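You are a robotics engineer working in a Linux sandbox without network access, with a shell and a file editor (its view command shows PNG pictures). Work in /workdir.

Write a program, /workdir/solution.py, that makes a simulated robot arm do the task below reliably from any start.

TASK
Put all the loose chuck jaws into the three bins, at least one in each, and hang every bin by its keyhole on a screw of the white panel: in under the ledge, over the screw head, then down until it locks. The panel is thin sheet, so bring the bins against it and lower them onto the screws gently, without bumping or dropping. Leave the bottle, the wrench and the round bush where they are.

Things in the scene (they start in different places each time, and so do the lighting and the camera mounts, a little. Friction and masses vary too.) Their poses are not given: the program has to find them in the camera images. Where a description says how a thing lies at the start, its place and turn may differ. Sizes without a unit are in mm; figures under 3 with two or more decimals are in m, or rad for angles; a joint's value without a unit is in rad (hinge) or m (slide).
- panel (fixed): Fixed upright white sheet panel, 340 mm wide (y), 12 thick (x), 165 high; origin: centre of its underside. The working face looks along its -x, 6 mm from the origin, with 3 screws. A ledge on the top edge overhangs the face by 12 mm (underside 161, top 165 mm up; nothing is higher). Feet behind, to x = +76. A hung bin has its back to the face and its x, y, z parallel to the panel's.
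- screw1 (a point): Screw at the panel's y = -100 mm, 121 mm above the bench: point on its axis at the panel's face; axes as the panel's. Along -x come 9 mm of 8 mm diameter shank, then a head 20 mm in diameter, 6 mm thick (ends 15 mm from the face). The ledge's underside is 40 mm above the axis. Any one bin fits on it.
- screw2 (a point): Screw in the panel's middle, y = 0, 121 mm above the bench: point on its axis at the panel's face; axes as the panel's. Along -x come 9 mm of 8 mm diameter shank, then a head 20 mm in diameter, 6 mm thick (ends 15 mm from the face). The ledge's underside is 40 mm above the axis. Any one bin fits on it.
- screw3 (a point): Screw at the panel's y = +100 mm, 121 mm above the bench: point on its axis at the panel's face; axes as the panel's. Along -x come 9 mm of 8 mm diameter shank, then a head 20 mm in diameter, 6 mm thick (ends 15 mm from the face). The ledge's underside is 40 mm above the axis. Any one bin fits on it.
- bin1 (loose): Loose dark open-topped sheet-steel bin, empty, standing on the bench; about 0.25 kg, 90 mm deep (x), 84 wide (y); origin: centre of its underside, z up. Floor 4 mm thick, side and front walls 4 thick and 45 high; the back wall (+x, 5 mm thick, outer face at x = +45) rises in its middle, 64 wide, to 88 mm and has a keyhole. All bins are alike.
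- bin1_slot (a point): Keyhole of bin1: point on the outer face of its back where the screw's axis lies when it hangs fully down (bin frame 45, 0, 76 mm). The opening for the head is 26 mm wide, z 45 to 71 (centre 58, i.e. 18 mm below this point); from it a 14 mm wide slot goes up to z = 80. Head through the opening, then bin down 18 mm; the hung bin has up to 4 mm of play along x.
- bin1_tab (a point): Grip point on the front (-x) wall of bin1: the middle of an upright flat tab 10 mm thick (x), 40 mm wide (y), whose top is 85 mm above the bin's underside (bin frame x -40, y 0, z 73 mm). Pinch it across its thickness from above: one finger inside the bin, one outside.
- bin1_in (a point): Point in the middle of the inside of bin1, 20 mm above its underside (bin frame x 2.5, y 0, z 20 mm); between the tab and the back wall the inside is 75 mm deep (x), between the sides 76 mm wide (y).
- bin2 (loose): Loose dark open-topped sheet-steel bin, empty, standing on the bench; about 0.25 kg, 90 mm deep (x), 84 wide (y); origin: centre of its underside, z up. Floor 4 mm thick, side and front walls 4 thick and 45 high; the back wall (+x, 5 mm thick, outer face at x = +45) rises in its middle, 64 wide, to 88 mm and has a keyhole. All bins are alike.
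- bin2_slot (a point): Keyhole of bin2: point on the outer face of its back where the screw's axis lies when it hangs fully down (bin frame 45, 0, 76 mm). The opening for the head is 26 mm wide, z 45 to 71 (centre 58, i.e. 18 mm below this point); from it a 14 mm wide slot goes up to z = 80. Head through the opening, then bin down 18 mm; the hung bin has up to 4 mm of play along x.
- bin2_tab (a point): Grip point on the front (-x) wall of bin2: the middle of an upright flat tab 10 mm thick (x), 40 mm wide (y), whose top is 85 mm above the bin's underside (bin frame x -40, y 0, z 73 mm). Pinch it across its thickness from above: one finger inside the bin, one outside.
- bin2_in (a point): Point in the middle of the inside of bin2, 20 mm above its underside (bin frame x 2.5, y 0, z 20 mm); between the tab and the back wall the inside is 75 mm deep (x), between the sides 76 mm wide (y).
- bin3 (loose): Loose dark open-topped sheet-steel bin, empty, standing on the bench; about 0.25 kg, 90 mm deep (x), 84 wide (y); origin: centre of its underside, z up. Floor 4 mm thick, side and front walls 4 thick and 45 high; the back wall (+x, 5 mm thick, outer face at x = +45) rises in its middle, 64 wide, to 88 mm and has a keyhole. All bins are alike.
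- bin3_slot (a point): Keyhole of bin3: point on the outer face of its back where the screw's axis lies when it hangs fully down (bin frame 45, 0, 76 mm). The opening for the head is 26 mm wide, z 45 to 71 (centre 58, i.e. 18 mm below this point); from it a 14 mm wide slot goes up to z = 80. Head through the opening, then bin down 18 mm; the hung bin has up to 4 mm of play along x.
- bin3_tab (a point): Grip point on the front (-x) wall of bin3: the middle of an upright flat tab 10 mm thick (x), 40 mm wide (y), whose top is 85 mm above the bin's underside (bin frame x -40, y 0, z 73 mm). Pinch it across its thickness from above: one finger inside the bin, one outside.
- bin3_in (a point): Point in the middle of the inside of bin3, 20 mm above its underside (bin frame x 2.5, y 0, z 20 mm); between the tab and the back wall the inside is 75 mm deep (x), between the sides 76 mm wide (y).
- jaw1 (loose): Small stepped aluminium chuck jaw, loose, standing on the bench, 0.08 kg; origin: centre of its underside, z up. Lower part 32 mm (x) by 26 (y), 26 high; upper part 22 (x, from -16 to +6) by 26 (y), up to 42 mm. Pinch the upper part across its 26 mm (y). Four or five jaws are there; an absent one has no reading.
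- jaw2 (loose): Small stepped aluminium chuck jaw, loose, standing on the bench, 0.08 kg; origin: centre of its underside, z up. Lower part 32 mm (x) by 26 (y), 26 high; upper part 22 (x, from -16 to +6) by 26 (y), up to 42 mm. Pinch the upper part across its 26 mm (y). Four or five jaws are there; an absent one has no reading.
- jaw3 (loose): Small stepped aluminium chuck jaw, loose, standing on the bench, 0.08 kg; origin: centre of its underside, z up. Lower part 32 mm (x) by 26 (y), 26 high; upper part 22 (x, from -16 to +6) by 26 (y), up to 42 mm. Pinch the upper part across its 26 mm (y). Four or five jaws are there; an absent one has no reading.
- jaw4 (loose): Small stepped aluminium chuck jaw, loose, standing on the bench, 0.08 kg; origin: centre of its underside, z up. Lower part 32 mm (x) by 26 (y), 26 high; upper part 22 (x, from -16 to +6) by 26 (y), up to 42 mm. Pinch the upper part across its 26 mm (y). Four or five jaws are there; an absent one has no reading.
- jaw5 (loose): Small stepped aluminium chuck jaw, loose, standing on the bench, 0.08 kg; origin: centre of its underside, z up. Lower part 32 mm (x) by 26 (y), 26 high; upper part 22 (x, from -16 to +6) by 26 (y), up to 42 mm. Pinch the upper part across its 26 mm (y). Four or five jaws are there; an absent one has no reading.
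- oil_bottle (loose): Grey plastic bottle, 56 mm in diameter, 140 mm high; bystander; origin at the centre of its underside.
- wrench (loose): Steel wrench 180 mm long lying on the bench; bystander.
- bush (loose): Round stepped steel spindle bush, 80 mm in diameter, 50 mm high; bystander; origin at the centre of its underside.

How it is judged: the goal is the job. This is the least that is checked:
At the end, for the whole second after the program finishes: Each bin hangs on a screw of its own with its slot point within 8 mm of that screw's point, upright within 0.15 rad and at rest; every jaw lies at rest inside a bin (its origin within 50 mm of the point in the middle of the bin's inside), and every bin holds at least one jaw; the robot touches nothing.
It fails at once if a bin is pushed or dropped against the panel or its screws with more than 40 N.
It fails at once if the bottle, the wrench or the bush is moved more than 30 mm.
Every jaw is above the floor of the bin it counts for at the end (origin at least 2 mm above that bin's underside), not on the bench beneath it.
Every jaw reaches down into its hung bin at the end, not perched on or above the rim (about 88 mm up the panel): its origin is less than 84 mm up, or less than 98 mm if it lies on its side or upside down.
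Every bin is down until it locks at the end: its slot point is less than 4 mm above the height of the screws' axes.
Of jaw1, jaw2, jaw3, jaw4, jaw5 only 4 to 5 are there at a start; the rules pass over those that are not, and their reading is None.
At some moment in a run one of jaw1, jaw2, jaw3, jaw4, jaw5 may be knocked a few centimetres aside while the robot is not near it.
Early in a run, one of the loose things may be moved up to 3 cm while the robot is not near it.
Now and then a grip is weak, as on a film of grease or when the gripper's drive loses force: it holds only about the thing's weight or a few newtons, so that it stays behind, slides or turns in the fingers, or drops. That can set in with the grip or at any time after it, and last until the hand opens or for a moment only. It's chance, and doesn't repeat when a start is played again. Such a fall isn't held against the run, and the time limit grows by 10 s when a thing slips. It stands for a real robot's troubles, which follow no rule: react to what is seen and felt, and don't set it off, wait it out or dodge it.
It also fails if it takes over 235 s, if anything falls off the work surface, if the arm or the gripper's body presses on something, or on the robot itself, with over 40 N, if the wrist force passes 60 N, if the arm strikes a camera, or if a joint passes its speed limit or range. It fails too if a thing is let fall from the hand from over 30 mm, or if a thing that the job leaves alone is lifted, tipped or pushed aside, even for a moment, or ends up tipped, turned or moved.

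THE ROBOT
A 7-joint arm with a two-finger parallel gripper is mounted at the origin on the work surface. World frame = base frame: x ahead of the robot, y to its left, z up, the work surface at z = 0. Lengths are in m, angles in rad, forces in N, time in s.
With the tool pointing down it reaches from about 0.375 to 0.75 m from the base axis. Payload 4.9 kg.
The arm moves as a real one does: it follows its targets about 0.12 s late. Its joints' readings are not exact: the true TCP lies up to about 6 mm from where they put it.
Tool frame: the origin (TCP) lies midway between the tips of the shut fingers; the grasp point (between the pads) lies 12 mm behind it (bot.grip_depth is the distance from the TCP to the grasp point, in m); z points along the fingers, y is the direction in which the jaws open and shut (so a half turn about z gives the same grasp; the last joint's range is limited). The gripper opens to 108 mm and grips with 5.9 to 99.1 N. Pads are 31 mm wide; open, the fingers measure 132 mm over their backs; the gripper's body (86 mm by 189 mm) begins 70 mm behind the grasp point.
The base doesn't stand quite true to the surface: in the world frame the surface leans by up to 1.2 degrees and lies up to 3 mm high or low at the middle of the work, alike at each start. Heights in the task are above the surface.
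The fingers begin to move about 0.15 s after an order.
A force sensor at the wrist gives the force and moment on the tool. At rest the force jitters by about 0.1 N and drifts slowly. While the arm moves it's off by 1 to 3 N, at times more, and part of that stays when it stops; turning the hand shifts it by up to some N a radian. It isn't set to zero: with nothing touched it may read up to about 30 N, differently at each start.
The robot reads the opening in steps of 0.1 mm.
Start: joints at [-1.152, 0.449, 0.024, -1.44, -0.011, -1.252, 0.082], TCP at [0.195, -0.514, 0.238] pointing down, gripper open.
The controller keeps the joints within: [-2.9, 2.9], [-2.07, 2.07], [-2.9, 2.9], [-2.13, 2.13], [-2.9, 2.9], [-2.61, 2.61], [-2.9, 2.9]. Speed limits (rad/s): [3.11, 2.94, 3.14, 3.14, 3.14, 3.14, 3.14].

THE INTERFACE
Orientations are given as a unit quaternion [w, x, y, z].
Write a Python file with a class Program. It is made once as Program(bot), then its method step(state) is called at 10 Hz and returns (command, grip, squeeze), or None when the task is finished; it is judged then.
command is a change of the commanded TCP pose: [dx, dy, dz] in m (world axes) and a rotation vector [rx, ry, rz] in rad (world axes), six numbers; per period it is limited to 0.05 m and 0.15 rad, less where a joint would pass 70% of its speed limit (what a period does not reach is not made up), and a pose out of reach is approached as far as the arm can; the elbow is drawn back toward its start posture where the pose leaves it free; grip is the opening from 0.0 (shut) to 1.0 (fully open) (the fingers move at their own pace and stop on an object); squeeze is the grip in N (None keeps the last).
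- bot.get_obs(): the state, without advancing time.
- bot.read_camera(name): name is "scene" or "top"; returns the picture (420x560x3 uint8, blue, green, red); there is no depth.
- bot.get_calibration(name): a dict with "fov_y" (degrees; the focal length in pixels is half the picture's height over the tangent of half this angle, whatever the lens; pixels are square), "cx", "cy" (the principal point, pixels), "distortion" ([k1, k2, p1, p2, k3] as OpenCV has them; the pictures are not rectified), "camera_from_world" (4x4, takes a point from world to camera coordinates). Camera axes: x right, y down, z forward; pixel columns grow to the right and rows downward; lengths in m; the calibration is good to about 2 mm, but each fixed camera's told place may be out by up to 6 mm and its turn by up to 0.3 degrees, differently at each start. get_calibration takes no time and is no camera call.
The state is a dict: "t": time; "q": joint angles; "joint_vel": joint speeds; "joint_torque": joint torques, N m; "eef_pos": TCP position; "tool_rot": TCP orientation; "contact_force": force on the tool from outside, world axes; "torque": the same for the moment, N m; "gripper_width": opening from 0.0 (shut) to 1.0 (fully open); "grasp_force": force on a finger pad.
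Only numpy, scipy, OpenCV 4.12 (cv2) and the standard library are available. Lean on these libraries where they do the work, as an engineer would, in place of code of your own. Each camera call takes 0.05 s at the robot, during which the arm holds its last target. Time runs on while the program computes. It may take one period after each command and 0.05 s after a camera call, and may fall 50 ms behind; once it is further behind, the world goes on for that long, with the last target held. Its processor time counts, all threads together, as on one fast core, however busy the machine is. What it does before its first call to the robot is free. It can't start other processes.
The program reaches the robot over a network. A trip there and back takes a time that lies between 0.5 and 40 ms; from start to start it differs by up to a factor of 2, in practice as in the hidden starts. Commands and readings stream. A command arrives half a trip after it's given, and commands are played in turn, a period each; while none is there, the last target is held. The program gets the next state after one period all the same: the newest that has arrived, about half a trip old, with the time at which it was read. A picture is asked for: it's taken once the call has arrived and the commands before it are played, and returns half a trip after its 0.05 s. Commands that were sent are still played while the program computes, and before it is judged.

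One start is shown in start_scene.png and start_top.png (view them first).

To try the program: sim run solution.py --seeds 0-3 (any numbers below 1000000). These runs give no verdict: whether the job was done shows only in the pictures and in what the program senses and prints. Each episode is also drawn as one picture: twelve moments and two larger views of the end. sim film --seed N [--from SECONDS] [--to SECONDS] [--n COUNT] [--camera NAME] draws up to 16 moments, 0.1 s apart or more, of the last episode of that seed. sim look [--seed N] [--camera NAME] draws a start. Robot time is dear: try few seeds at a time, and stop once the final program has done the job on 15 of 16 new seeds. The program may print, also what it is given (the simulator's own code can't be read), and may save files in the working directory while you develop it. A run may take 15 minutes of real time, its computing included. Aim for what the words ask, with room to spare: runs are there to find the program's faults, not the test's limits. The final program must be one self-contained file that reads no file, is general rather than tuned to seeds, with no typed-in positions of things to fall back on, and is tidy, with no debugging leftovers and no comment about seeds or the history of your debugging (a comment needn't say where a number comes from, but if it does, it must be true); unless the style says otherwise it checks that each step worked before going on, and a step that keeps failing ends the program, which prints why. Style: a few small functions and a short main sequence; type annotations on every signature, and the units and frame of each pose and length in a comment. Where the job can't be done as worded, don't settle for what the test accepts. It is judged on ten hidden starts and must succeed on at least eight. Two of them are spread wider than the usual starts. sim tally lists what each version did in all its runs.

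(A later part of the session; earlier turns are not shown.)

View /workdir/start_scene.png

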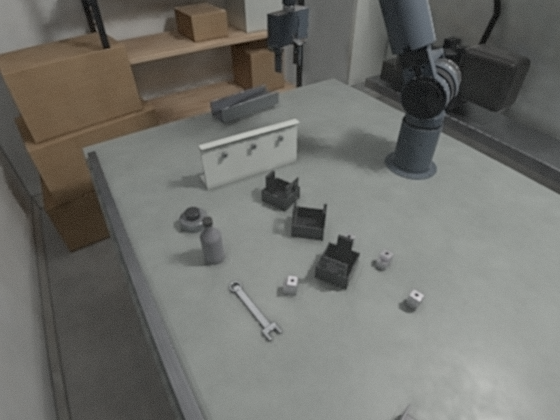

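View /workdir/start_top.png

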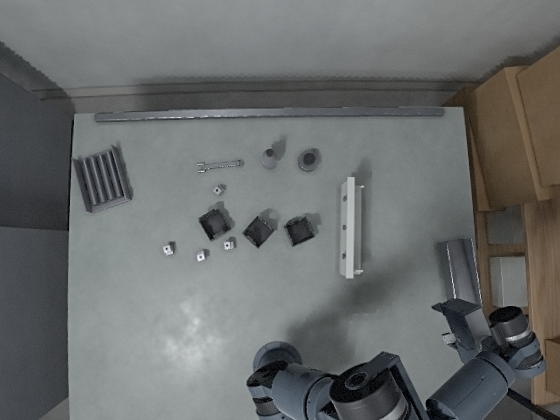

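```bash
cd /workdir; python3 - <<'E'
s=open('vis.py').read()
geo=s[:s.index('# ---------------------------------------------------------------- the cell')]
geo=geo.replace('''    out = np.maximum(solid[:, 0] - points[:, None], points[:, None] - solid[:, 1])
    return -(np.linalg.norm(np.maximum(out, 0), axis=2) + np.minimum(out.max(2), 0)).min(1)''','''    out = outside(solid, points)
    return -(np.linalg.norm(np.maximum(out, 0), axis=0) + np.minimum(out.max(0), 0)).min(0)''')
geo=geo.replace('''def depth_in''','''def cylinder(radius: float, bottom: float, top: float) -> Array:
    """Three boxes that stand for an upright cylinder; sizes in mm."""
    corners = [radius * flat(yaw=a)[:2, 0] for a in (0.3, np.pi / 4, np.pi / 2 - 0.3)]
    return boxes(*[(-x, x, -y, y, bottom, top) for x, y in corners])


def outside(solid: Array, points: Array) -> Array:
    """How far (m) points in a solid's frame lie outside its boxes, as [axis, box, point]."""
    low, high = solid.transpose(1, 2, 0)[..., None]
    xyz = np.ascontiguousarray(points.T)[:, None]
    return np.maximum(low - xyz, xyz - high)


def depth_in''')
geo=geo.replace('''def boxes''','''def wrap(angle: float) -> float:
    """The same angle (rad) between -pi and pi."""
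    return (angle + np.pi) % (2 * np.pi) - np.pi


def boxes''').replace('@dataclass\nclass Model','@dataclass(eq=False)\nclass Model')
geo=geo.replace('from scipy import ndimage\n','from numpy.linalg import inv, norm\n').replace('from numpy.typing import ArrayLike\nfrom numpy.linalg import inv, norm\n','from numpy.linalg import inv, norm\nfrom numpy.typing import ArrayLike\n').replace('from dataclasses import dataclass','from dataclasses import dataclass, field')
geo=geo.replace('MM = 1e-3\n','''Obstacle = tuple[Array, Array]  # boxes (own frame, m) and their pose
Steps = Generator[tuple[Array, float, float], None, Any]  # yields one robot command per period
MM = 1e-3
''')
cell='''# ---------------------------------------------------------------- the cell and its things

# The bench frame in the world frame, from touching the surface; it is alike at each start.
BENCH = pose((0, 0, -8.7 * MM), (-0.0160, -0.0092, 0))

# The hand frame is the tool frame turned over: origin at the TCP, z up, fingers closing along y.
FLIP = pose(turn=(np.pi, 0, 0))
FULL_OPENING = 108 * MM
BODY = boxes((-30, 30, -95, 95, 82, 210), (-62, -30, -20, 20, 82, 160))
FINGERS = dark_model(boxes((-14.5, 14.5, 54.7, 64.3, 0, 45), (-14.5, 14.5, -64.3, -54.7, 0, 45)),
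                     3 * MM)  # fully open, as they look in a picture
ABOVE_FINGERS = np.vstack([BODY, boxes((-16, 16, -68, 68, 45, 82))])

BIN = dark_model(boxes(
    (-45, 45, -42, 42, 0, 4), (-45, 45, -42, -38, 0, 45), (-45, 45, 38, 42, 0, 45),
    (-45, -41, -42, 42, 0, 45), (40, 45, -42, 42, 0, 45), (-45, -35, -20, 20, 4, 85),
    (40, 45, -32, -13, 45, 88), (40, 45, 13, 32, 45, 88), (40, 45, -13, -7, 71, 88),
    (40, 45, 7, 13, 71, 88), (40, 45, -7, 7, 80, 88)), 5 * MM)
BIN_BULK = boxes((-45, 45, -42, 42, 0, 46), (-45, -35, -20, 20, 0, 85), (40, 45, -32, 32, 0, 88))
BIN_FRONT, BIN_BACK, BIN_FLOOR = -35 * MM, 40 * MM, 4 * MM  # inner faces, bin frame
TAB_GRIP = flat(-40 * MM, 0, 62 * MM, np.pi / 2)  # hand poses in the bin frame
BACK_GRIP = flat(42.5 * MM, 0, 68 * MM, np.pi / 2)

# A jaw in each way it can rest, origin under its middle; it is pinched across y.
HOLE_RADIUS = 4 * MM
JAW = bright_model(boxes((-16, 16, -13, 13, 0, 26), (-16, 6, -13, 13, 26, 42)), 3.5 * MM,
                   hole=(-5 * MM, 0, 42 * MM))
FALLEN_JAWS = [bright_model(boxes(*rows), 3.5 * MM) for rows in (
    [(-16, 6, -13, 13, 0, 16), (-16, 16, -13, 13, 16, 42)],
    [(-21, 5, -13, 13, 0, 32), (5, 21, -13, 13, 0, 22)],
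    [(-21, 5, -13, 13, 0, 32), (5, 21, -13, 13, 10, 32)],
    [(-21, 5, -16, 16, 0, 26), (5, 21, -16, 6, 0, 26)],
    [(-21, 5, -16, 16, 0, 26), (5, 21, -6, 16, 0, 26)])]

LEDGE = bright_model(boxes((-18, 6, -170, 170, 161, 165)), 5 * MM)
PANEL_BULK = boxes((-21, 76, -170, 170, 0, 165))
SCREWS = (-100 * MM, 0, 100 * MM)  # y in the panel frame
HEAD_REACH = 15 * MM  # from the panel's face to the end of a screw
LOCK_DROP = 18 * MM  # from the keyhole's opening down to locked

CAP = dark_model(cylinder(13, 122, 140), 3 * MM)
BOTTLE = dark_model(np.vstack([cylinder(28, 0, 95), cylinder(21, 95, 108), cylinder(13, 108, 140)]),
                    5 * MM)
BOTTLE_BULK = boxes((-28, 28, -28, 28, 0, 115), (-15, 15, -15, 15, 0, 142))


def on_screw(screw: float, out: float = 0, up: float = 0) -> Array:
    """Pose, in the panel frame, of a bin `out` from the face and `up` from locked (m)."""
    return flat(-51 * MM - out, screw, 45 * MM + up)


'''
vis=s[s.index('# ---------------------------------------------------------------- vision'):s.index('def find_bins')]
vis=vis.replace('Obstacle = tuple[Array, Array]  # boxes (own frame, m) and their pose\n\n\n','').replace('the log brightness','the brightness').replace('The log brightness','The brightness')
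vis=vis.replace('found = score == ndimage.maximum_filter(score, 2 * round(apart / GRID) + 1)','found = score == cv2.dilate(score, np.ones((2 * round(apart / GRID) + 1,) * 2))')
vis=vis.replace('''    return cv2.GaussianBlur(picture, (0, 0), size / GRID)''','''    return cv2.GaussianBlur(picture, (0, 0), size / GRID)


def spots(picture: Array, size: float) -> Array:
    """How much brighter than its surroundings a plan view is, for spots of a `size` (m)."""
    return blur(picture, size) - blur(picture, 2.5 * size)''')
vis=vis.replace('''          screens: Sequence[Obstacle] = ()) -> Match:
    """Find each edge of a model in the picture, up to `reach` (px) from where it should be."""''','''          screens: Sequence[Obstacle] = (), slack: int = 0) -> Match:
    """Find each edge of a model within `reach` (px), after sliding all by up to `slack` (px)."""''')
vis=vis.replace('''    ticks = np.arange(-reach''','''    shifts = np.array(list(product(range(-slack, slack + 1), repeat=2)))
    pixels = pixels + shifts[agreement(camera, pixels, normal, shifts).argmax()]
    ticks = np.arange(-reach''')
vis=vis.replace('''    slope = sample(camera.slope, pixels + shifts[:, None])''','''    if not len(pixels):
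        return np.zeros(len(shifts))
    slope = sample(camera.slope, pixels + shifts[:, None])''')
vis=vis.replace('''def search(''','''def score(cameras: Sequence[Camera], model: Model, at: Array,
          screens: Sequence[Obstacle] = ()) -> float:
    """How well the pictures show a model at a pose: 1 is best, 0 not at all."""
    return float(np.mean([agreement(c, *seen_edges(c, model, at, screens)[1:], np.zeros((1, 2)))
                          for c in cameras]))


def search(''').replace('def peaks(score: Array','def peaks(view: Array').replace('found = score == cv2.dilate(score,','found = view == cv2.dilate(view,').replace('argsort(-score[found])','argsort(-view[found])')
rest=r'''def align(cameras: Sequence[Camera], fingers: Sequence[tuple[Match, Array]],
          things: Sequence[tuple[Model, Array]] = (), slack: int = 0) -> list[Array]:
    """Correct the cameras' poses to agree with the arm and each other; returns the things' poses.

    `fingers` holds sightings of the hand with its known pose; `things` stand on the bench.
    """
    matches = [[match(c, model, at, 1.5, slack=slack) for c in cameras] for model, at in things]
    start = [c.view for c in cameras]

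    def unpack(x: Array) -> tuple[list[Array], list[Array]]:
        views = [pose(5 * MM * v[:3], 0.004 * v[3:]) @ c.told
                 for c, v in zip(cameras, x[:12].reshape(2, 6))]
        return views, [at @ flat(MM * v[0], MM * v[1], 0, 0.01 * v[2])
                       for (_, at), v in zip(things, x[12:].reshape(-1, 3))]

    def residuals(x: Array) -> Array:
        views, poses = unpack(x)
        errors = [m.misfit(at, views[0]) for m, at in fingers]
        errors += [m.misfit(at, v) for ms, at in zip(matches, poses) for m, v in zip(ms, views)]
        return np.r_[0.3 * soften(np.concatenate(errors)), x[:12], 0.01 * x[12:]]

    x = np.r_[cameras[0].error, cameras[1].error, np.zeros(3 * len(things))]
    x = least_squares(residuals, x, max_nfev=10, ftol=1e-3).x
    views, poses = unpack(x)
    for camera, view, error in zip(cameras, views, x[:12].reshape(2, 6)):
        camera.view, camera.error = view, error
    return poses


# ---------------------------------------------------------------- finding things

class Failure(Exception):
    """The job cannot be finished."""


class Setback(Exception):
    """A step did not work; it is worth a new look and another try."""


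@dataclass(eq=False)
class Bin:
    at: Array  # pose
    screw: float | None = None  # the screw it hangs on
    jaws: int = 0
    room: bool = True  # whether its back half is free


@dataclass(eq=False)
class Jaw:
    model: Model
    at: Array  # pose

    @property
    def size(self) -> Array:
        """Length, width and height (m) as it rests."""
        return np.ptp(self.model.solid, axis=(0, 1))


@dataclass
class Scene:
    panel: Array  # pose
    bottle: Array | None = None  # pose
    bins: list[Bin] = field(default_factory=list)
    jaws: list[Jaw] = field(default_factory=list)  # those on the bench
    jaw_count: int = 4

    def obstacles(self, without: object = None) -> list[Obstacle]:
        """Everything that the hand and its load must keep clear of."""
        return ([(PANEL_BULK, self.panel)]
                + [(BOTTLE_BULK, at) for at in [self.bottle] if at is not None]
                + [(BIN_BULK, b.at) for b in self.bins if b is not without]
                + [(j.model.solid, j.at) for j in self.jaws if j is not without])


def gap(points: Array, obstacles: Sequence[Obstacle]) -> float:
    """Least distance (m) from bench points to the obstacles."""
    return min((-depth_in(solid, apply(inv(at), points)).max() for solid, at in obstacles),
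               default=np.inf)


def is_free(xy: Array, radius: float, obstacles: Sequence[Obstacle]) -> bool:
    """Whether something of a radius (m) could stand at xy (m)."""
    return gap(np.array([[*xy, 20 * MM]]), obstacles) > radius


def find_panel(cameras: Sequence[Camera]) -> Array:
    """The panel's pose, from the bright strip of its ledge; its face is toward the scene camera."""
    ridge = np.minimum(*[spots(plan_view(c, 165 * MM), 7 * MM) for c in cameras]).clip(-0.05, 0.1)
    yaws, lines = np.arange(60) * np.pi / 60, []
    for yaw in yaws:
        end = np.round(34 * np.array([np.cos(yaw), -np.sin(yaw)])).astype(int)
        line = cv2.line(np.zeros((69, 69), np.float32), 34 - end, 34 + end, 1, 2)
        lines.append(cv2.filter2D(ridge[::2, ::2].copy(), -1, line / line.sum(),
                                  borderType=cv2.BORDER_CONSTANT))
    fits = []
    for xy in peaks(cv2.resize(np.max(lines, 0), ridge.shape[::-1]), 80 * MM, 3):
        row, column = np.round((xy - PLAN[0, 0]) / GRID / 2 - 0.25).astype(int)
        at = flat(*xy, 0, yaws[np.argmax([line[row, column] for line in lines])])
        at = at @ flat(yaw=np.pi * (cameras[0].eye(at)[0] > 0)) @ flat(6 * MM)
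        guesses = [at @ flat(yaw=a) for a in np.arange(-3, 4) * 0.015]
        fits.append(search(cameras, LEDGE, guesses, 24 * MM, 2 * MM))
    quality, at = max(fits, key=lambda fit: fit[0])
    if quality < 0.3:
        raise Failure("the panel is not to be seen")
    return at


def find_bins(cameras: Sequence[Camera], scene: Scene) -> list[Bin]:
    """The bins on the screws, those that stand where they stood, and then any others."""
    bins = []
    for screw in SCREWS:
        at = scene.panel @ on_screw(screw, 1 * MM)
        if score(cameras, BIN, at) > 0.15:
            at = refine(cameras, BIN, at, (MM, 2 * MM, 5 * MM, 0.05, 0.03, 0.02), reaches=(3, 1.5))
            if score(cameras, BIN, at) > BIN_SCORE:
                bins.append(Bin(at, screw))
    for old in scene.bins:
        at = refine(cameras, BIN, old.at)
        if old.screw is None and norm(at - old.at) < 0.03 and score(cameras, BIN, at) > SURE_SCORE:
            bins.append(Bin(at))
    if len(bins) < 3:
        dark = np.minimum(*[-spots(plan_view(c, 30 * MM), 20 * MM) for c in cameras])
        places = [xy for xy in peaks(dark, 25 * MM, 8)
                  if all(norm(xy - b.at[:2, 3]) > 70 * MM for b in bins)]
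        fits = [search(cameras, BIN, turns(xy, 36), 21 * MM, 3 * MM)
                for xy in places[:6 - len(bins)]]
        fits = [refine(cameras, BIN, at) for _, at in fits]
        for quality, at in sorted([(score(cameras, BIN, at), at) for at in fits],
                                  key=lambda fit: -fit[0]):
            print("   bin", round(quality, 2), at[:2, 3].round(3))  #D
            if quality > BIN_SCORE and all(norm((at - b.at)[:2, 3]) > 75 * MM for b in bins):
                bins.append(Bin(at))
    if len(bins) < 3:
        raise Setback("fewer than three bins are seen upright")
    return bins[:3]


def find_bottle(cameras: Sequence[Camera], scene: Scene) -> Array:
    """The bottle's pose, from its dark cap and its outline."""
    others = [o for o in scene.obstacles() if o[0] is not BOTTLE_BULK]
    places = peaks(-spots(plan_view(cameras[1], 135 * MM), 7 * MM), 15 * MM, 60)
    if scene.bottle is not None:
        places = [scene.bottle[:2, 3], *places[norm(places - scene.bottle[:2, 3], axis=1) < 0.05]]
    fits = [search(cameras, CAP, [flat(*xy)], 6 * MM, 2 * MM)
            for xy in places if is_free(xy, 25 * MM, others)] or [(0, scene.bottle)]
    print("   bottle", sorted([(round(f[0] + score(cameras, BOTTLE, f[1]), 2), *f[1][:2, 3].round(3).tolist()) for f in fits])[-2:])  #D
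    return max(fits, key=lambda fit: fit[0] + score(cameras, BOTTLE, fit[1]))[1]


def find_jaws(cameras: Sequence[Camera], scene: Scene, models: Sequence[Model],
              places: Sequence[Array], radius: float) -> list[tuple[float, Jaw]]:
    """The best-fitting jaw within `radius` (m) of each free place, with its score, best first."""
    fits = []
    for xy in places:
        if is_free(xy, 8 * MM, scene.obstacles()):
            shift = flat(5 * MM if models[0] is JAW else 0)
            guesses = [at @ shift for at in turns(xy, 24)]
            _, at, model = max([(*search(cameras, m, guesses, radius, 1.5 * MM), m)
                                for m in models], key=lambda fit: fit[0])
            at = refine(cameras, model, at, reaches=(1,))
            fits.append((score(cameras, model, at), Jaw(model, at)))
    return sorted(fits, key=lambda fit: -fit[0])


def look_into(top: Camera, target: Bin) -> None:
    """Count the jaws in a bin as bright patches on its dark floor."""
    cells = np.stack(np.meshgrid(np.arange(-30, 37, 2), np.arange(-32, 33, 2), [30]), 3) * MM
    pixels = top.project(apply(target.at, cells)).reshape(*cells.shape[:2], 2)
    inside = sample(top.light, pixels)
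    around = np.median(cv2.getRectSubPix(top.light, (80, 80), pixels.mean((0, 1))))
    bright = inside > 0.75 * around
    area = bright.sum() * 4  # mm2
    target.jaws = int(area > 200) + int(area > 1150)
    target.room = bright[:, 19:].sum() * 4 < 120
    print("   in", target.at[:3, 3].round(3), target.screw, area, bright[:, 19:].sum() * 4, np.percentile(inside / around, (20, 50, 90)).round(2))  #D


def survey(cameras: Sequence[Camera], scene: Scene) -> None:
    """Bring the scene up to date with the latest pictures."""
    scene.bins, scene.jaws = find_bins(cameras, scene), []
    for target in scene.bins:
        look_into(cameras[1], target)
    scene.bottle = find_bottle(cameras, scene)
    view = plan_view(cameras[1], 42 * MM)
    holes = np.minimum(-spots(view, 1.6 * MM), 2 * spots(view, 6 * MM) + 0.05)
    fits = find_jaws(cameras, scene, [JAW], peaks(holes, 12 * MM, 14), 3 * MM)
    print("   jaws", [round(q, 2) for q, _ in fits])  #D
    scene.jaws = [jaw for quality, jaw in fits[:5] if quality > JAW_SCORE]
    seen = len(scene.jaws) + sum(b.jaws for b in scene.bins)
    if seen < scene.jaw_count:
        places = peaks(spots(plan_view(cameras[1], 28 * MM), 8 * MM), 20 * MM, 30)
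        places = [xy for xy in places if 0.3 < norm(xy) < 0.78]
        fits = find_jaws(cameras, scene, FALLEN_JAWS, places, 4.5 * MM)
        print("   fallen", [(round(q, 2), FALLEN_JAWS.index(j.model), j.at[:2, 3].round(3)) for q, j in fits])  #D
        scene.jaws += [jaw for quality, jaw in fits[:scene.jaw_count - seen] if quality > JAW_SCORE]
    scene.jaw_count = max(scene.jaw_count, len(scene.jaws))


BIN_SCORE, SURE_SCORE, JAW_SCORE = 0.35, 0.5, 0.3  # least scores at which a fit is believed


# ---------------------------------------------------------------- planning

REACH = (0.345, 0.76)  # of the TCP from the base axis (m)
WRIST_RANGE = 2.55  # of the hand's yaw about the radial direction (rad)
LOWEST_CARRY = 62 * MM  # a load's underside stays above the bush and the wrench
STANDOFF = 27 * MM  # from the panel's face, where a bin is lined up with its screw


def underside(solid: Array) -> Array:
    """Points (m) spread over the bottom faces of a solid's boxes."""
    return np.vstack([list(product(*[np.linspace(a, b, 2 + int((b - a) / (12 * MM)))
                                     for a, b in box.T[:2]], box[0, 2:])) for box in solid])


def hand_points(opening: float) -> Array:
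    """Points (hand frame, m) on the underside of the hand at an opening (m)."""
    inner = opening / MM / 2
    fingers = boxes((-15.5, 15.5, inner, inner + 12, 0, 82), (-15.5, 15.5, -inner - 12, -inner, 0, 82))
    return underside(np.vstack([BODY, fingers]))


def polar(hand: Array) -> Array:
    """A hand pose as radius (m), azimuth (rad), height (m) and yaw about the radial (rad)."""
    x, y, z = hand[:3, 3]
    return np.array([np.hypot(x, y), np.arctan2(y, x), z, wrap(yaw_of(hand) - np.arctan2(y, x))])


def from_polar(radius: float, azimuth: float, height: float, turn: float) -> Array:
    """The hand pose for what `polar` returns."""
    return flat(yaw=azimuth) @ flat(radius, 0, height, turn)


def reachable(hand: Array) -> bool:
    """Whether the arm can bring the hand to a pose."""
    radius, _, _, turn = polar(hand)
    return REACH[0] < radius < REACH[1] and abs(turn) < WRIST_RANGE


def clearance(hand: Array, opening: float, obstacles: Sequence[Obstacle]) -> float:
    """Room (m) around the hand at a pose and opening (m); negative if it cannot be there."""
    return gap(apply(hand, hand_points(opening)), obstacles) if reachable(hand) else -1.0


def both_ways(hand: Array) -> list[Array]:
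    """A grasp and its half turn."""
    return [hand, hand @ flat(yaw=np.pi)]


def safe_height(start: Array, goal: Array, points: Array, obstacles: Sequence[Obstacle],
                above: float) -> float:
    """Lowest TCP height (m) at which hand-frame points pass `above` (m) all on a swing."""
    swept = np.vstack([apply(from_polar(r, a, 0, t), points)
                       for r, a, _, t in np.linspace(polar(start), polar(goal), 25)])
    height = LOWEST_CARRY - points[:, 2].min()
    for solid, at in obstacles:
        near = swept[np.abs(swept[:, :2] - at[:2, 3]).max(1) < 1.5 * np.abs(solid).max() + 0.01]
        out = outside(solid, apply(inv(at), near))
        over = out[:2].max(0) < 10 * MM
        rise = at[2, 3] + solid[:, 1, 2, None] + above - near[:, 2]
        height = max(height, rise[over].max(initial=0))
    return height


def plan_fill(scene: Scene, jaw: Jaw, target: Bin) -> tuple[float, Array, float, Array] | None:
    """Cost, hand pose and opening (m) to pick a jaw, and hand pose over the middle of a bin."""
    grip = flat(z=max(10 * MM, jaw.size[2] - 24 * MM))
    options = []
    for pick, place, spare in product(both_ways(jaw.at @ grip), both_ways(target.at @ grip),
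                                      (24 * MM, 12 * MM)):
        opening = jaw.size[1] + spare
        room = clearance(pick, opening, scene.obstacles(jaw))
        ends = [pose(target.at[:3, 0] * x + (0, 0, BIN_FLOOR)) @ place for x in (-0.02, 0.025)]
        if room > -3 * MM and min(clearance(p, 0.04, scene.obstacles(target)) for p in ends) > 8 * MM:
            turning = abs(polar(pick)[3]) + abs(polar(pick)[3] - polar(place)[3])
            cost = turning + 2000 * max(0, 7 * MM - room) - 200 * spare
            options.append((cost, pick, opening, place))
    return min(options, key=lambda option: option[0], default=None)


def plan_hang(scene: Scene, target: Bin) -> tuple[float, Array, float] | None:
    """Cost, hand pose in the bin frame, and screw for hanging a bin in one go."""
    others, options = scene.obstacles(target), []
    for grip, screw in product(both_ways(TAB_GRIP), SCREWS):
        pick, ends = target.at @ grip, [scene.panel @ on_screw(screw, x) for x in (0, STANDOFF)]
        if (all(b.screw != screw for b in scene.bins) and clearance(pick, 0.034, others) > 5 * MM
                and all(clearance(at @ grip, 0.03, others) > 5 * MM
                        and gap(apply(at, underside(BIN_BULK) - (0, 0, 5 * MM)),
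                                [o for o in others[1:] if o[1][2, 3] < 20 * MM]) > 8 * MM
                        for at in ends)):
            height = safe_height(pick, ends[1] @ grip, load_points(BIN_BULK, grip), others, 15 * MM)
            options.append((height + 0.2 * norm((pick - ends[1])[:2, 3]), grip, screw))
    return min(options, key=lambda option: option[0], default=None)


def load_points(solid: Array, grip: Array) -> Array:
    """Points (hand frame, m) under the hand and a load; `grip` is the hand's pose on the load."""
    return np.vstack([hand_points(30 * MM), apply(inv(grip), underside(solid))])


def plan_shift(scene: Scene, top: Camera, target: Bin) -> tuple[Array, Array] | None:
    """Hand pose in the bin frame, and a pose on bare bench where the bin is easy to work on."""
    others = scene.obstacles(target)
    grips = [grip for grip in both_ways(TAB_GRIP) + both_ways(BACK_GRIP)
             if clearance(target.at @ grip, 0.034, others) > 5 * MM]
    busy = np.abs(spots(plan_view(top, 10 * MM), 3 * MM))
    spaces = [from_polar(r, a, 0, -np.pi / 2) for r, a in
              product(np.arange(0.44, 0.66, 0.035), np.arange(-0.4, 1.1, 0.07))]
    for space in sorted(spaces, key=lambda at: norm((at - target.at)[:2, 3])):
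        xy = space[:2, 3]
        if (is_free(xy, 100 * MM, others) and is_free(xy, 190 * MM, others[:1])
                and is_free(xy, 130 * MM, others[1:2])
                and busy[norm(PLAN - xy, axis=2) < 80 * MM].max() < 0.03):
            for grip, yaw in product(grips, (0, 0.9, -0.9)):
                at = space @ flat(yaw=yaw)
                if reachable(at @ grip):
                    return grip, at
    return None


# ---------------------------------------------------------------- the arm

class Arm:
    """Moves of the hand, written as generators of robot commands."""

    def __init__(self, bot: Any) -> None:
        self.bot, self.state = bot, bot.get_obs()
        self.cameras = [Camera(bot.get_calibration(name)) for name in ("scene", "top")]
        self.target = self.at  # commanded hand pose
        self.opening, self.squeeze = FULL_OPENING, 20.0  # commanded (m, N)

    @property
    def at(self) -> Array:
        """The measured hand pose."""
        turn = Rotation.from_quat(np.roll(self.state["tool_rot"], -1)).as_rotvec()
        return inv(BENCH) @ pose(self.state["eef_pos"], turn) @ FLIP

    @property
    def width(self) -> float:
        """The measured opening (m)."""
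        return self.state["gripper_width"] * FULL_OPENING

    def photograph(self, cameras: int = 2) -> None:
        """Take new pictures with the scene camera, or with both."""
        for camera, name in zip(self.cameras[:cameras], ("scene", "top")):
            camera.load([self.bot.read_camera(name) for _ in range(2)])

    def send(self, goal: Array) -> Steps:
        """Command a hand pose for one period."""
        old, new, self.target = BENCH @ self.target, BENCH @ goal, goal
        turn = Rotation.from_matrix(new[:3, :3] @ old[:3, :3].T).as_rotvec()
        yield np.r_[(new - old)[:3, 3], turn], self.opening / FULL_OPENING, self.squeeze

    def wait(self, seconds: float) -> Steps:
        """Hold the commanded pose."""
        for _ in range(round(10 * seconds)):
            yield from self.send(self.target)

    def line(self, goal: Array, speed: float = 0.3) -> Steps:
        """Move straight to a hand pose, at up to `speed` (m/s)."""
        start, change = self.target, inv(self.target) @ goal
        turn = Rotation.from_matrix(change[:3, :3]).as_rotvec()
        for part in ramp(max(norm(change[:3, 3]) / speed, norm(turn) / 0.8)):
            yield from self.send(start @ pose(part * change[:3, 3], part * turn))

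    def swing(self, goal: Array, height: float, speed: float = 0.45) -> Steps:
        """Rise to a height (m) and swing round the base until over a hand pose."""
        yield from self.line(pose((0, 0, max(0, height - self.target[2, 3]))) @ self.target)
        start, end = polar(self.target), polar(goal)
        end[2] = max(height, end[2])
        radial, around, down, turn = np.abs(end - start)
        length = norm([radial, around * max(start[0], end[0]), down])
        spin = max(turn, abs((end - start)[[1, 3]].sum()))
        for part in ramp(max(length / speed, spin / 1.4)):
            yield from self.send(from_polar(*(start + part * (end - start))))

    def arrive(self, goal: Array, speed: float = 0.25) -> Steps:
        """Move straight to a hand pose, settle, and check that the hand is there."""
        for _ in range(3):
            yield from self.line(goal, speed)
            yield from self.wait(0.3)
            error = inv(self.at) @ goal
            if norm(error[:3, 3]) < 3 * MM and norm(error[:3, :3] - np.eye(3)) < 0.03:
                return
            print("   off", error[:3, 3].round(4), self.state["q"].round(2))  #D
            yield from self.wait(0.3)
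            self.target = self.at
        raise Setback("the hand did not reach its goal")

    def feel(self, move: Array, speed: float, force: float = 3.0) -> Steps:
        """Creep along `move` (m) until `force` (N) opposes; returns the hand pose then, or None."""
        start, rest = self.target, self.state["contact_force"]
        against = -BENCH[:3, :3] @ move / norm(move)
        count = int(np.ceil(norm(move) / speed * 10))
        log = []  #D
        for part in np.minimum(np.arange(1, count + 3) / count, 1):
            yield from self.send(pose(part * move) @ start)
            log.append(round(float((self.state["contact_force"] - rest) @ against), 1))  #D
            if (self.state["contact_force"] - rest) @ against > force:
                touch = self.at
                ahead = (self.target - touch)[:3, 3] @ against
                yield from self.send(pose(-ahead * against) @ self.target)
                print("   felt", log[-6:], round(float((self.state["contact_force"] - rest) @ against), 1), round(float(norm((touch - start)[:3, 3])) / MM, 1), "max before", max(log[:-3], default=0))  #D
                return touch
        return None

    def fingers(self, opening: float, squeeze: float = 20.0) -> Steps:
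        """Open or shut to an opening (m) with a force (N), and wait until the fingers stop."""
        self.opening, self.squeeze = opening, squeeze
        yield from self.wait(0.3)
        for _ in range(15):
            before = self.width
            yield from self.wait(0.1)
            if abs(self.width - before) < 0.3 * MM:
                break

    def check_hold(self, width: float, play: float, what: str) -> None:
        """Make sure that the fingers hold something of a width (m), give or take `play` (m)."""
        if abs(self.width - width) > play:
            raise Setback(f"the {what} is not in the fingers (opening {self.width / MM:.1f} mm)")


def ramp(seconds: float) -> Array:
    """Progress 0..1 per period of a move that would take `seconds` at its top speed."""
    rates = np.convolve(np.ones(int(np.ceil(10 * seconds - 1e-3)) or 1), (1, 2, 2, 1))
    return np.cumsum(rates) / rates.sum() if seconds > 1e-3 else np.zeros(0)


# ---------------------------------------------------------------- the job

OVER_ALL = 195 * MM  # TCP height at which the empty hand clears everything
PARKS = [from_polar(0.43, 1.35, OVER_ALL, 0), from_polar(0.5, -1.25, OVER_ALL + 0.02, 0)]
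SHOW_FINGERS = [flat(0.45, -0.15, OVER_ALL, 0.8), flat(0.64, -0.03, OVER_ALL, 0.9),
                flat(0.44, 0.3, OVER_ALL, 0.9)]  # hand poses at which the scene camera sees both
UP = np.array([0, 0, 1.0])


def get_ready(arm: Arm) -> Steps:
    """Show the fingers to the scene camera, align both cameras with the arm; returns the scene."""
    cameras, fingers = arm.cameras, []
    for hand in SHOW_FINGERS:
        yield from arm.swing(hand, OVER_ALL)
        yield from arm.arrive(hand)
        arm.photograph(1)
        fingers.append((match(cameras[0], FINGERS, arm.at, 1.5, [(ABOVE_FINGERS, arm.at)], 8),
                        arm.at))
    if sum(len(m.points) > 30 for m, _ in fingers) < 2:
        raise Failure("the scene camera does not show the fingers")
    align(cameras, fingers)
    yield from park(arm)
    scene = Scene(*align(cameras, fingers, [(LEDGE, find_panel(cameras))], slack=6))
    scene.bins = find_bins(cameras, scene)
    scene.panel = align(cameras, fingers, [(LEDGE, scene.panel)]
                        + [(BIN, b.at) for b in scene.bins], slack=2)[0]
    survey(cameras, scene)
    scene.panel = align(cameras, fingers, [(LEDGE, scene.panel)] + [(BIN, b.at) for b in scene.bins]
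                        + [(j.model, j.at) for j in scene.jaws])[0]
    print("   cams", [c.error.round(1) for c in cameras], [(len(m.points), round(float(np.median(np.abs(m.misfit(at)))), 2)) for m, at in fingers])  #D
    return scene


def park(arm: Arm) -> Steps:
    """Take the empty hand out of the cameras' way, to the nearer side, and photograph."""
    goal = min(PARKS, key=lambda at: abs(polar(at)[1] - polar(arm.target)[1] + 0.1))
    goal = goal @ flat(yaw=0.4 * polar(arm.target)[3])
    yield from arm.swing(goal, OVER_ALL, 0.48)
    yield from arm.wait(0.1)
    arm.photograph()


def hover(arm: Arm, scene: Scene, hand: Array, opening: float) -> Steps:
    """Bring the empty hand to 70 mm above a grasp, opened to `opening` (m)."""
    arm.opening = opening
    height = safe_height(arm.target, hand, hand_points(opening), scene.obstacles(), 25 * MM)
    yield from arm.swing(hand, max(height, hand[2, 3] + 70 * MM))
    yield from arm.arrive(pose(70 * MM * UP) @ hand)


def carry(arm: Arm, goal: Array, height: float, what: str, speed: float) -> Steps:
    """Swing a load over a hand pose at a height (m), checking that it stays in the fingers."""
    width = arm.width
    for command in arm.swing(goal, height, speed):
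        yield command
        arm.check_hold(width, 5 * MM, what)


def put_jaw(arm: Arm, scene: Scene, jaw: Jaw, target: Bin, pick: Array, opening: float,
            place: Array) -> Steps:
    """Pick a jaw up and stand it in a bin: the first against the front, the second the back."""
    side = arm.cameras[:1]
    before = search(side, jaw.model, [jaw.at], 2 * MM, MM)[0]
    yield from hover(arm, scene, pick, opening)
    arm.photograph(1)
    print("   recheck", round(before, 2), round(search(side, jaw.model, [jaw.at], 2 * MM, MM)[0], 2))  #D
    if search(side, jaw.model, [jaw.at], 2 * MM, MM)[0] < 0.5 * before - 0.03:
        raise Setback("the jaw has moved")
    yield from arm.arrive(pick)
    yield from arm.fingers(0, 15)
    print("   width", round(arm.width / MM, 1))  #D
    arm.check_hold(jaw.size[1], 7 * MM, "jaw")
    width, half = arm.width, jaw.size[0] / 2 + 1.5 * MM
    points = load_points(jaw.model.solid, inv(jaw.at) @ pick)
    yield from carry(arm, place, safe_height(pick, place, points, scene.obstacles(jaw), 28 * MM),
                     "jaw", 0.4)
    place = pose(2.5 * MM * target.at[:3, 0] + 54 * MM * UP) @ place
    yield from arm.line(place, 0.2)
    x = BIN_BACK - half if target.jaws else BIN_FRONT + half
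    yield from arm.arrive(pose((x - 2.5 * MM) * target.at[:3, 0]) @ place, 0.08)
    arm.check_hold(width, 5 * MM, "jaw")
    touch = yield from arm.feel(-(54 * MM - BIN_FLOOR - 1.5 * MM) * UP, 0.03, 4)
    if touch is not None and touch[2, 3] - pick[2, 3] > 26 * MM:
        raise Setback("the jaw does not go down into the bin")
    yield from arm.fingers(width + 8 * MM)


def take_bin(arm: Arm, scene: Scene, target: Bin, grip: Array) -> Steps:
    """Pinch a bin with the hand at `grip` (bin frame)."""
    yield from hover(arm, scene, target.at @ grip, 34 * MM)
    yield from arm.arrive(target.at @ grip)
    yield from arm.fingers(0, 60)
    print("   width", round(arm.width / MM, 1))  #D
    arm.check_hold(8 * MM, 4.5 * MM, "bin")


def shift_bin(arm: Arm, scene: Scene, target: Bin, grip: Array, goal: Array) -> Steps:
    """Stand a bin somewhere else on the bench, at the pose `goal`."""
    yield from take_bin(arm, scene, target, grip)
    height = safe_height(arm.target, goal @ grip, load_points(BIN_BULK, grip),
                         scene.obstacles(target), 15 * MM)
    yield from carry(arm, goal @ grip, height, "bin", 0.25)
    yield from arm.arrive(pose(25 * MM * UP) @ goal @ grip)
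    yield from arm.feel(-28 * MM * UP, 0.012)
    yield from arm.fingers(30 * MM)


def measure_grip(arm: Arm, grip: Array) -> Array:
    """The hand's true pose on the bin that it holds (bin frame), from the scene camera."""
    arm.photograph(1)
    side, hand = arm.cameras[:1], arm.at
    screens = [(np.vstack([BODY, boxes((-16, 16, -18, 18, 0, 82))]), hand)]
    at = refine(side, BIN, hand @ inv(grip), (0.5 * MM, 10 * MM, 10 * MM, 0.02, 0.02, 0.005),
                screens, (3, 2, 1))
    d = grip @ inv(hand) @ at  #D
    print("   held", round(score(side, BIN, at, screens), 2), (d[:3, 3] / MM).round(1), Rotation.from_matrix(d[:3, :3]).as_rotvec().round(3), len(match(side[0], BIN, at, 1, screens).points))  #D
    if score(side, BIN, at, screens) < BIN_SCORE:
        raise Setback("the bin does not sit straight in the fingers")
    return inv(at) @ hand


def hang_bin(arm: Arm, scene: Scene, target: Bin, grip: Array, screw: float) -> Steps:
    """Carry a bin to a screw, feel its keyhole over the head, and lower it until it locks."""
    yield from take_bin(arm, scene, target, grip)
    lined_up = scene.panel @ on_screw(screw, STANDOFF, LOCK_DROP)
    inward = scene.panel[:3, 0]
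    height = safe_height(arm.target, lined_up @ grip, load_points(BIN_BULK, grip),
                         scene.obstacles(target), 15 * MM)
    print("   carry height", round(height, 3))  #D
    yield from carry(arm, lined_up @ grip, height, "bin", 0.25)
    yield from arm.arrive(lined_up @ grip, 0.15)
    yield from arm.wait(0.2)
    grip = measure_grip(arm, grip)
    yield from arm.arrive(pose(7 * MM * inward) @ lined_up @ grip)
    touch = yield from arm.feel((STANDOFF - 2 * MM) * inward, 0.006)
    if touch is None:
        raise Setback("the bin does not meet the panel")
    short = (inv(scene.panel @ on_screw(screw)) @ touch @ inv(grip))[0, 3]
    print("   depth", round(short / MM, 1))  #D
    if short < -HEAD_REACH / 2:
        raise Setback("the keyhole missed the screw")
    yield from arm.line(pose(-2 * MM * inward) @ arm.target)
    yield from arm.wait(0.3)
    entry = arm.at
    touch = yield from arm.feel(-(LOCK_DROP + 5 * MM) * UP, 0.007)
    if touch is None or (entry - touch)[2, 3] < LOCK_DROP - 4.5 * MM:
        raise Setback("the bin does not go down until it locks")
    yield from arm.fingers(28 * MM)


def next_step(arm: Arm, scene: Scene) -> Steps | None:
    """The next thing to do: fill while there are jaws on the bench, then hang; None when done."""
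    standing = [b for b in scene.bins if b.screw is None]
    if scene.jaws:
        empty = [b for b in standing if not b.jaws]
        half_full = [b for b in standing if b.jaws and b.room]
        targets = half_full if half_full and len(scene.jaws) > len(empty) else empty
        jaws = [j for j in scene.jaws if j.model is JAW] or scene.jaws
        plans = [(plan, jaw, b) for jaw in jaws for b in targets
                 if (plan := plan_fill(scene, jaw, b))]
        if plans:
            plan, jaw, target = min(plans, key=lambda p: p[0][0])
            return put_jaw(arm, scene, jaw, target, *plan[1:])
    elif any(not b.jaws for b in scene.bins) or sum(b.jaws for b in scene.bins) < scene.jaw_count:
        raise Setback("not every jaw is accounted for")
    elif not standing:
        return None
    else:
        targets = standing
        plans = [(plan, b) for b in standing if (plan := plan_hang(scene, b))]
        if plans:
            plan, target = min(plans, key=lambda p: p[0][0])
            return hang_bin(arm, scene, target, *plan[1:])
    for target in targets:
        if plan := plan_shift(scene, arm.cameras[1], target):
            return shift_bin(arm, scene, target, *plan)
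    raise Setback("there is no room to go on")


def let_go(arm: Arm) -> Steps:
    """After a setback, lower whatever is in the fingers until it rests, and open them."""
    yield from arm.wait(0.2)
    if arm.opening == 0 and arm.width > 3 * MM:
        yield from arm.feel(-(arm.target[2, 3] - 10 * MM) * UP, 0.02)
    yield from arm.fingers(max(arm.opening, arm.width + 12 * MM))


def job(arm: Arm) -> Steps:
    """Look, do one step, and look again, until the job is seen to be done."""
    scene = yield from get_ready(arm)
    setbacks = 0
    while setbacks < 6:
        try:
            survey(arm.cameras, scene)
            step = next_step(arm, scene)
            if step is None:
                return
            print(round(arm.bot.get_obs()["t"], 1), step.__name__)  #D
            yield from step
            setbacks = 0
        except Setback as setback:
            print(f"{arm.state['t']:.0f} s: {setback}")
            setbacks += 1
            yield from let_go(arm)
        yield from park(arm)
    raise Failure("the same step keeps failing")


class Program:
    def __init__(self, bot: Any) -> None:
        self.arm = Arm(bot)
        self.steps = job(self.arm)

    def step(self, state: dict[str, Any]) -> tuple[Array, float, float] | None:
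        """The command for this period, or None when the job is done or given up."""
        self.arm.state = state
        try:
            return next(self.steps)
        except StopIteration:
            print("Done: every bin hangs on its screw with its jaws.")
        except (Failure, Setback) as reason:
            print(f"Stopped: {reason}")
        return None
'''
rest=rest.replace("    start = [c.view for c in cameras]\n","")
vis=vis.replace('''        self.view = np.array(calibration["camera_from_world"]) @ BENCH  # camera from bench''','''        self.told = np.array(calibration["camera_from_world"]) @ BENCH  # camera from bench
        self.view, self.error = self.told, np.zeros(6)  # the same as corrected by `align`''')
out=(geo+cell+vis+rest).replace('np.linalg.norm','norm').replace('np.linalg.inv','inv')
open('dev.py','w').write(out)
E
cat > hook.py <<'E'

import pickle as _p, os as _os
_shots=[]; _log=[]
_ph=Arm.photograph
def _photo(self,cameras=2):
    _ph(self,cameras)
    _shots.append(dict(t=self.state['t'],at=self.at,n=cameras,w=self.width,cams=[dict(light=(c.light*150).astype(np.float16),view=c.view,told=c.told,matrix=c.matrix,distortion=c.distortion) for c in self.cameras[:cameras]]))
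    if not hasattr(self,'_f'): self._f=f"runs/r{len(_os.listdir('runs')):03d}.pkl"; print('file',self._f); self._h=open(self._f,'wb',buffering=0); self._l=open('logs/'+self._f[5:],'wb',buffering=0)
    _p.dump(_shots[-1],self._h)
Arm.photograph=_photo
_st=Program.step
def _step(self,state):
    if hasattr(self.arm,'_l'): _p.dump((state,self.arm.target,self.arm.at),self.arm._l)
    return _st(self,state)
Program.step=_step
E
mkdir -p runs logs; cat > go.sh <<'E'
cat dev.py hook.py > run_dev.py; sim run run_dev.py --seeds $1
E
sh go.sh 0
```

```text
seed 0: stopped at 139.77 s: the force at the wrist passed 60 N (139.77 s, 12.58 s of it while the program computed)
  peaks (forces smoothed over 0.04 s; joint_speed as a share of its limit): {'wrist_N': 68.3, 'joint_speed': 0.42}
  printed:
    file runs/r000.pkl
       bin 0.64 [ 0.511 -0.046]
       bin 0.57 [0.652 0.212]
       bin 0.55 [0.548 0.115]
       bin 0.29 [ 0.76  -0.135]
       bin 0.25 [0.685 0.585]
       bin 0.23 [0.806 0.006]
       bin 0.71 [0.649 0.207]
       bin 0.66 [ 0.505 -0.055]
       bin 0.28 [ 0.752 -0.146]
       bin 0.25 [0.679 0.581]
       bin 0.2 [0.821 0.013]
       in [0.543 0.107 0.   ] None 0 0 [0.31 0.39 0.51]
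       in [0.649 0.207 0.   ] None 0 0 [0.25 0.32 0.42]
       in [ 0.505 -0.055  0.   ] None 0 0 [0.32 0.35 0.5 ]
       bottle [(0.36, 0.338, 0.321), (0.8, 0.795, 0.025)]
       jaws [0.71, 0.69, 0.59, 0.51, 0.18, 0.14, 0.11]
       cams [array([ 0.2, -0.6, -0.2,  0.2,  0. , -0.6]), array([-0.3, -1. , -0.1,  1.1, -0.2, -0.5])] [(73, 0.33), (66, 0.35), (64, 0.54)]
       in [0.542 0.107 0.   ] None 0 0 [0.31 0.4  0.51]
       in [0.649 0.207 0.   ] None 0 0 [0.25 0.32 0.42]
       in [ 0.504 -0.055  0.   ] None 0 0 [0.32 0.35 0.5 ]
       bottle [(0.8, 0.795, 0.025), (0.8, 0.795, 0.025)]
       jaws [0.71, 0.69, 0.59, 0.51, 0.17, 0.13, 0.12, 0.11]
    11.4 put_jaw
       recheck 0.69 0.47
       width 26.4
       in [0.542 0.107 0.   ] None 0 0 [0.31 0.39 0.51]
       in [0.649 0.207 0.   ] None 0 0 [0.25 0.31 0.42]
       in [ 0.504 -0.055  0.   ] None 496 0 [0.28 0.35 0.8 ]
       bottle [(0.79, 0.795, 0.025), (0.79, 0.795, 0.025)]
       jaws [0.7, 0.6, 0.45, 0.17, 0.11, 0.09]
    24.2 put_jaw
       recheck 0.62 0.38
       width 26.0
       in [0.542 0.107 0.   ] None 0 0 [0.31 0.39 0.52]
       in [0.649 0.207 0.   ] None 0 0 [0.25 0.31 0.42]
       in [ 0.505 -0.055  0.   ] None 1160 592 [0.25 0.39 1.11]
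       bottle [(0.8, 0.795, 0.025), (0.8, 0.795, 0.025)]
       jaws [0.61, 0.45, 0.13, 0.1]
    39.5 put_jaw
       recheck 0.16 0.29
       width 26.4
       in [0.542 0.107 0.   ] None 700 0 [0.24 0.33 1.08]
       in [0.649 0.207 0.   ] None 0 0 [0.25 0.31 0.42]
       in [ 0.504 -0.055  0.   ] None 1148 592 [0.24 0.4  1.09]
       bottle [(0.8, 0.795, 0.025), (0.8, 0.795, 0.025)]
       jaws [0.48, 0.21, 0.19, 0.12, 0.12]
       fallen [(0.33, 2, array([ 0.537, -0.494])), (0.29, 2, array([ 0.477, -0.124])), (0.27, 2, array([0.487, 0.121])), (0.25, 3, array([ 0.474, -0.001])), (0.21, 4, array([0.61 , 0.252])), (0.18, 3, array([ 0.773, -0.029])), (0.18, 1, array([0.697, 0.253])), (0.17, 3, array([0.601, 0.04 ])), (0.16, 4, array([0.725, 0.205])), (0.16, 1, array([ 0.445, -0.085])), (0.15, 4, array([0.733, 0.166])), (0.14, 0, array([ 0.541, -0.011])), (0.14, 3, array([0.67, 0.11])), (0.13, 0, array([ 0.732, -0.163])), (-0.01, 4, array([0.441, 0.319]))]
    54.8 put_jaw
       recheck 0.23 0.31
       width 26.0
       bin 0.38 [0.546 0.11 ]
       bin 0.37 [0.558 0.101]
       bin 0.29 [ 0.752 -0.146]
       bin 0.25 [0.679 0.581]
       in [0.649 0.207 0.   ] None 0 0 [0.25 0.32 0.42]
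       in [ 0.504 -0.055  0.   ] None 1128 592 [0.25 0.39 1.1 ]
       in [0.546 0.11  0.   ] None 1340 628 [0.2  0.32 1.26]
       bottle [(0.79, 0.795, 0.025), (0.79, 0.795, 0.025)]
       jaws [0.15, 0.12]
       fallen [(0.32, 2, array([ 0.537, -0.494])), (0.3, 2, array([ 0.479, -0.124])), (0.28, 4, array([0.602, 0.15 ])), (0.26, 1, array([0.498, 0.032])), (0.26, 4, array([ 0.47 , -0.006])), (0.22, 2, array([0.604, 0.041])), (0.2, 3, array([0.611, 0.256])), (0.19, 4, array([0.724, 0.205])), (0.18, 3, array([ 0.773, -0.029])), (0.17, 1, array([0.696, 0.254])), (0.16, 1, array([ 0.445, -0.085])), (0.14, 0, array([ 0.731, -0.161])), (0.13, 4, array([0.732, 0.166])), (0.09, 0, array([ 0.535, -0.008])), (-0.0, 2, array([0.663, 0.426]))]
    68.8 shift_bin
       width 9.8
       felt [0.3, 0.4, 0.4, 0.4, 0.1, 14.8] 22.0 24.5 max before 0.5
       bin 0.69 [0.537 0.298]
       bin 0.69 [0.537 0.298]
       bin 0.28 [ 0.752 -0.147]
       bin 0.25 [0.679 0.581]
       in [ 0.504 -0.055  0.   ] None 1144 592 [0.25 0.39 1.1 ]
       in [0.542 0.104 0.   ] None 1508 712 [0.21 0.3  1.25]
       in [0.537 0.298 0.   ] None 0 0 [0.28 0.45 0.61]
       bottle [(0.78, 0.795, 0.025), (0.78, 0.795, 0.025)]
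       jaws [0.13, 0.13]
       fallen [(0.33, 2, array([ 0.537, -0.494])), (0.29, 2, array([ 0.477, -0.124])), (0.26, 4, array([ 0.471, -0.005])), (0.23, 2, array([0.494, 0.133])), (0.23, 3, array([0.501, 0.028])), (0.2, 0, array([0.48 , 0.327])), (0.18, 1, array([ 0.444, -0.087])), (0.16, 3, array([0.552, 0.216])), (0.16, 4, array([0.481, 0.241])), (0.15, 1, array([0.551, 0.363])), (0.13, 3, array([0.608, 0.325])), (0.12, 0, array([0.608, 0.109])), (0.09, 0, array([ 0.538, -0.011])), (0.02, 4, array([0.552, 0.167])), (-0.05, 4, array([0.726, 0.246]))]
    84.9 shift_bin
       width 9.8
       felt [0.2, 0.1, 0.6, 0.2, 0.2, 17.1] 21.9 24.9 max before 0.7
       bin 0.67 [0.41  0.361]
       bin 0.3 [ 0.752 -0.146]
       bin 0.25 [0.679 0.581]
       bin 0.18 [0.822 0.014]
       in [ 0.504 -0.055  0.   ] None 1148 588 [0.25 0.4  1.08]
       in [0.541 0.102 0.   ] None 1584 768 [0.21 0.32 1.24]
       in [0.41  0.361 0.   ] None 232 52 [0.38 0.49 0.72]
       bottle [(0.77, 0.795, 0.025), (0.77, 0.795, 0.025)]
       jaws [0.13, 0.13]
    97.1 hang_bin
       width 9.8
       carry height 0.124
       held 0.67 [0.2 3.5 1.7] [-0.011  0.037  0.   ] 115
       felt [0.3, 0.2, 0.2, 0.1, 2.2, 4.0] 5.6 17.1 max before 0.3
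       depth -3.0
       felt [0.6, 0.6, 1.2, 1.3, 1.2, 5.6] 9.3 18.4 max before 1.2
       in [ 0.347 -0.259  0.041] -0.1 1664 800 [0.22 0.4  1.37]
       in [0.541 0.102 0.   ] None 1572 760 [0.21 0.31 1.24]
       in [0.41  0.361 0.   ] None 224 52 [0.38 0.48 0.72]
       bottle [(0.77, 0.795, 0.023), (0.77, 0.795, 0.023)]
       jaws [0.27, 0.13, 0.13]
    113.6 hang_bin
       width 9.8
       carry height 0.124
       held 0.5 [0.1 3.9 3.1] [0.06  0.019 0.01 ] 120
       felt [0.1, 0.2, 0.4, 0.3, 2.3, 4.3] 5.5 15.3 max before 2.6
       depth -4.8
       felt [0.2, -0.2, 0.3, 0.2, 1.2, 5.2] 7.6 16.3 max before 0.5
       in [ 0.348 -0.259  0.041] -0.1 1676 780 [0.22 0.39 1.41]
       in [ 0.426 -0.314  0.043] 0 1812 808 [0.22 0.44 1.43]
       in [0.41  0.361 0.   ] None 248 56 [0.38 0.49 0.72]
       bottle [(0.77, 0.795, 0.023), (0.77, 0.795, 0.023)]
       jaws [0.37, 0.33, 0.14, 0.1, 0.1]
    131.4 put_jaw
       recheck -0.02 -0.04
    134 s: the jaw has moved
       in [ 0.348 -0.259  0.041] -0.1 1680 784 [0.23 0.39 1.41]
       in [ 0.426 -0.315  0.041] 0 1824 808 [0.22 0.44 1.43]
       in [0.41  0.361 0.   ] None 228 44 [0.37 0.48 0.72]
       bottle [(0.76, 0.795, 0.023), (0.76, 0.795, 0.023)]
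       jaws [0.36, 0.36, 0.14, 0.1, 0.08]
    137.1 put_jaw
       recheck -0.04 -0.03
seed 0 drawn, picture: /workdir/pics/film_27_0.png
1 run
```

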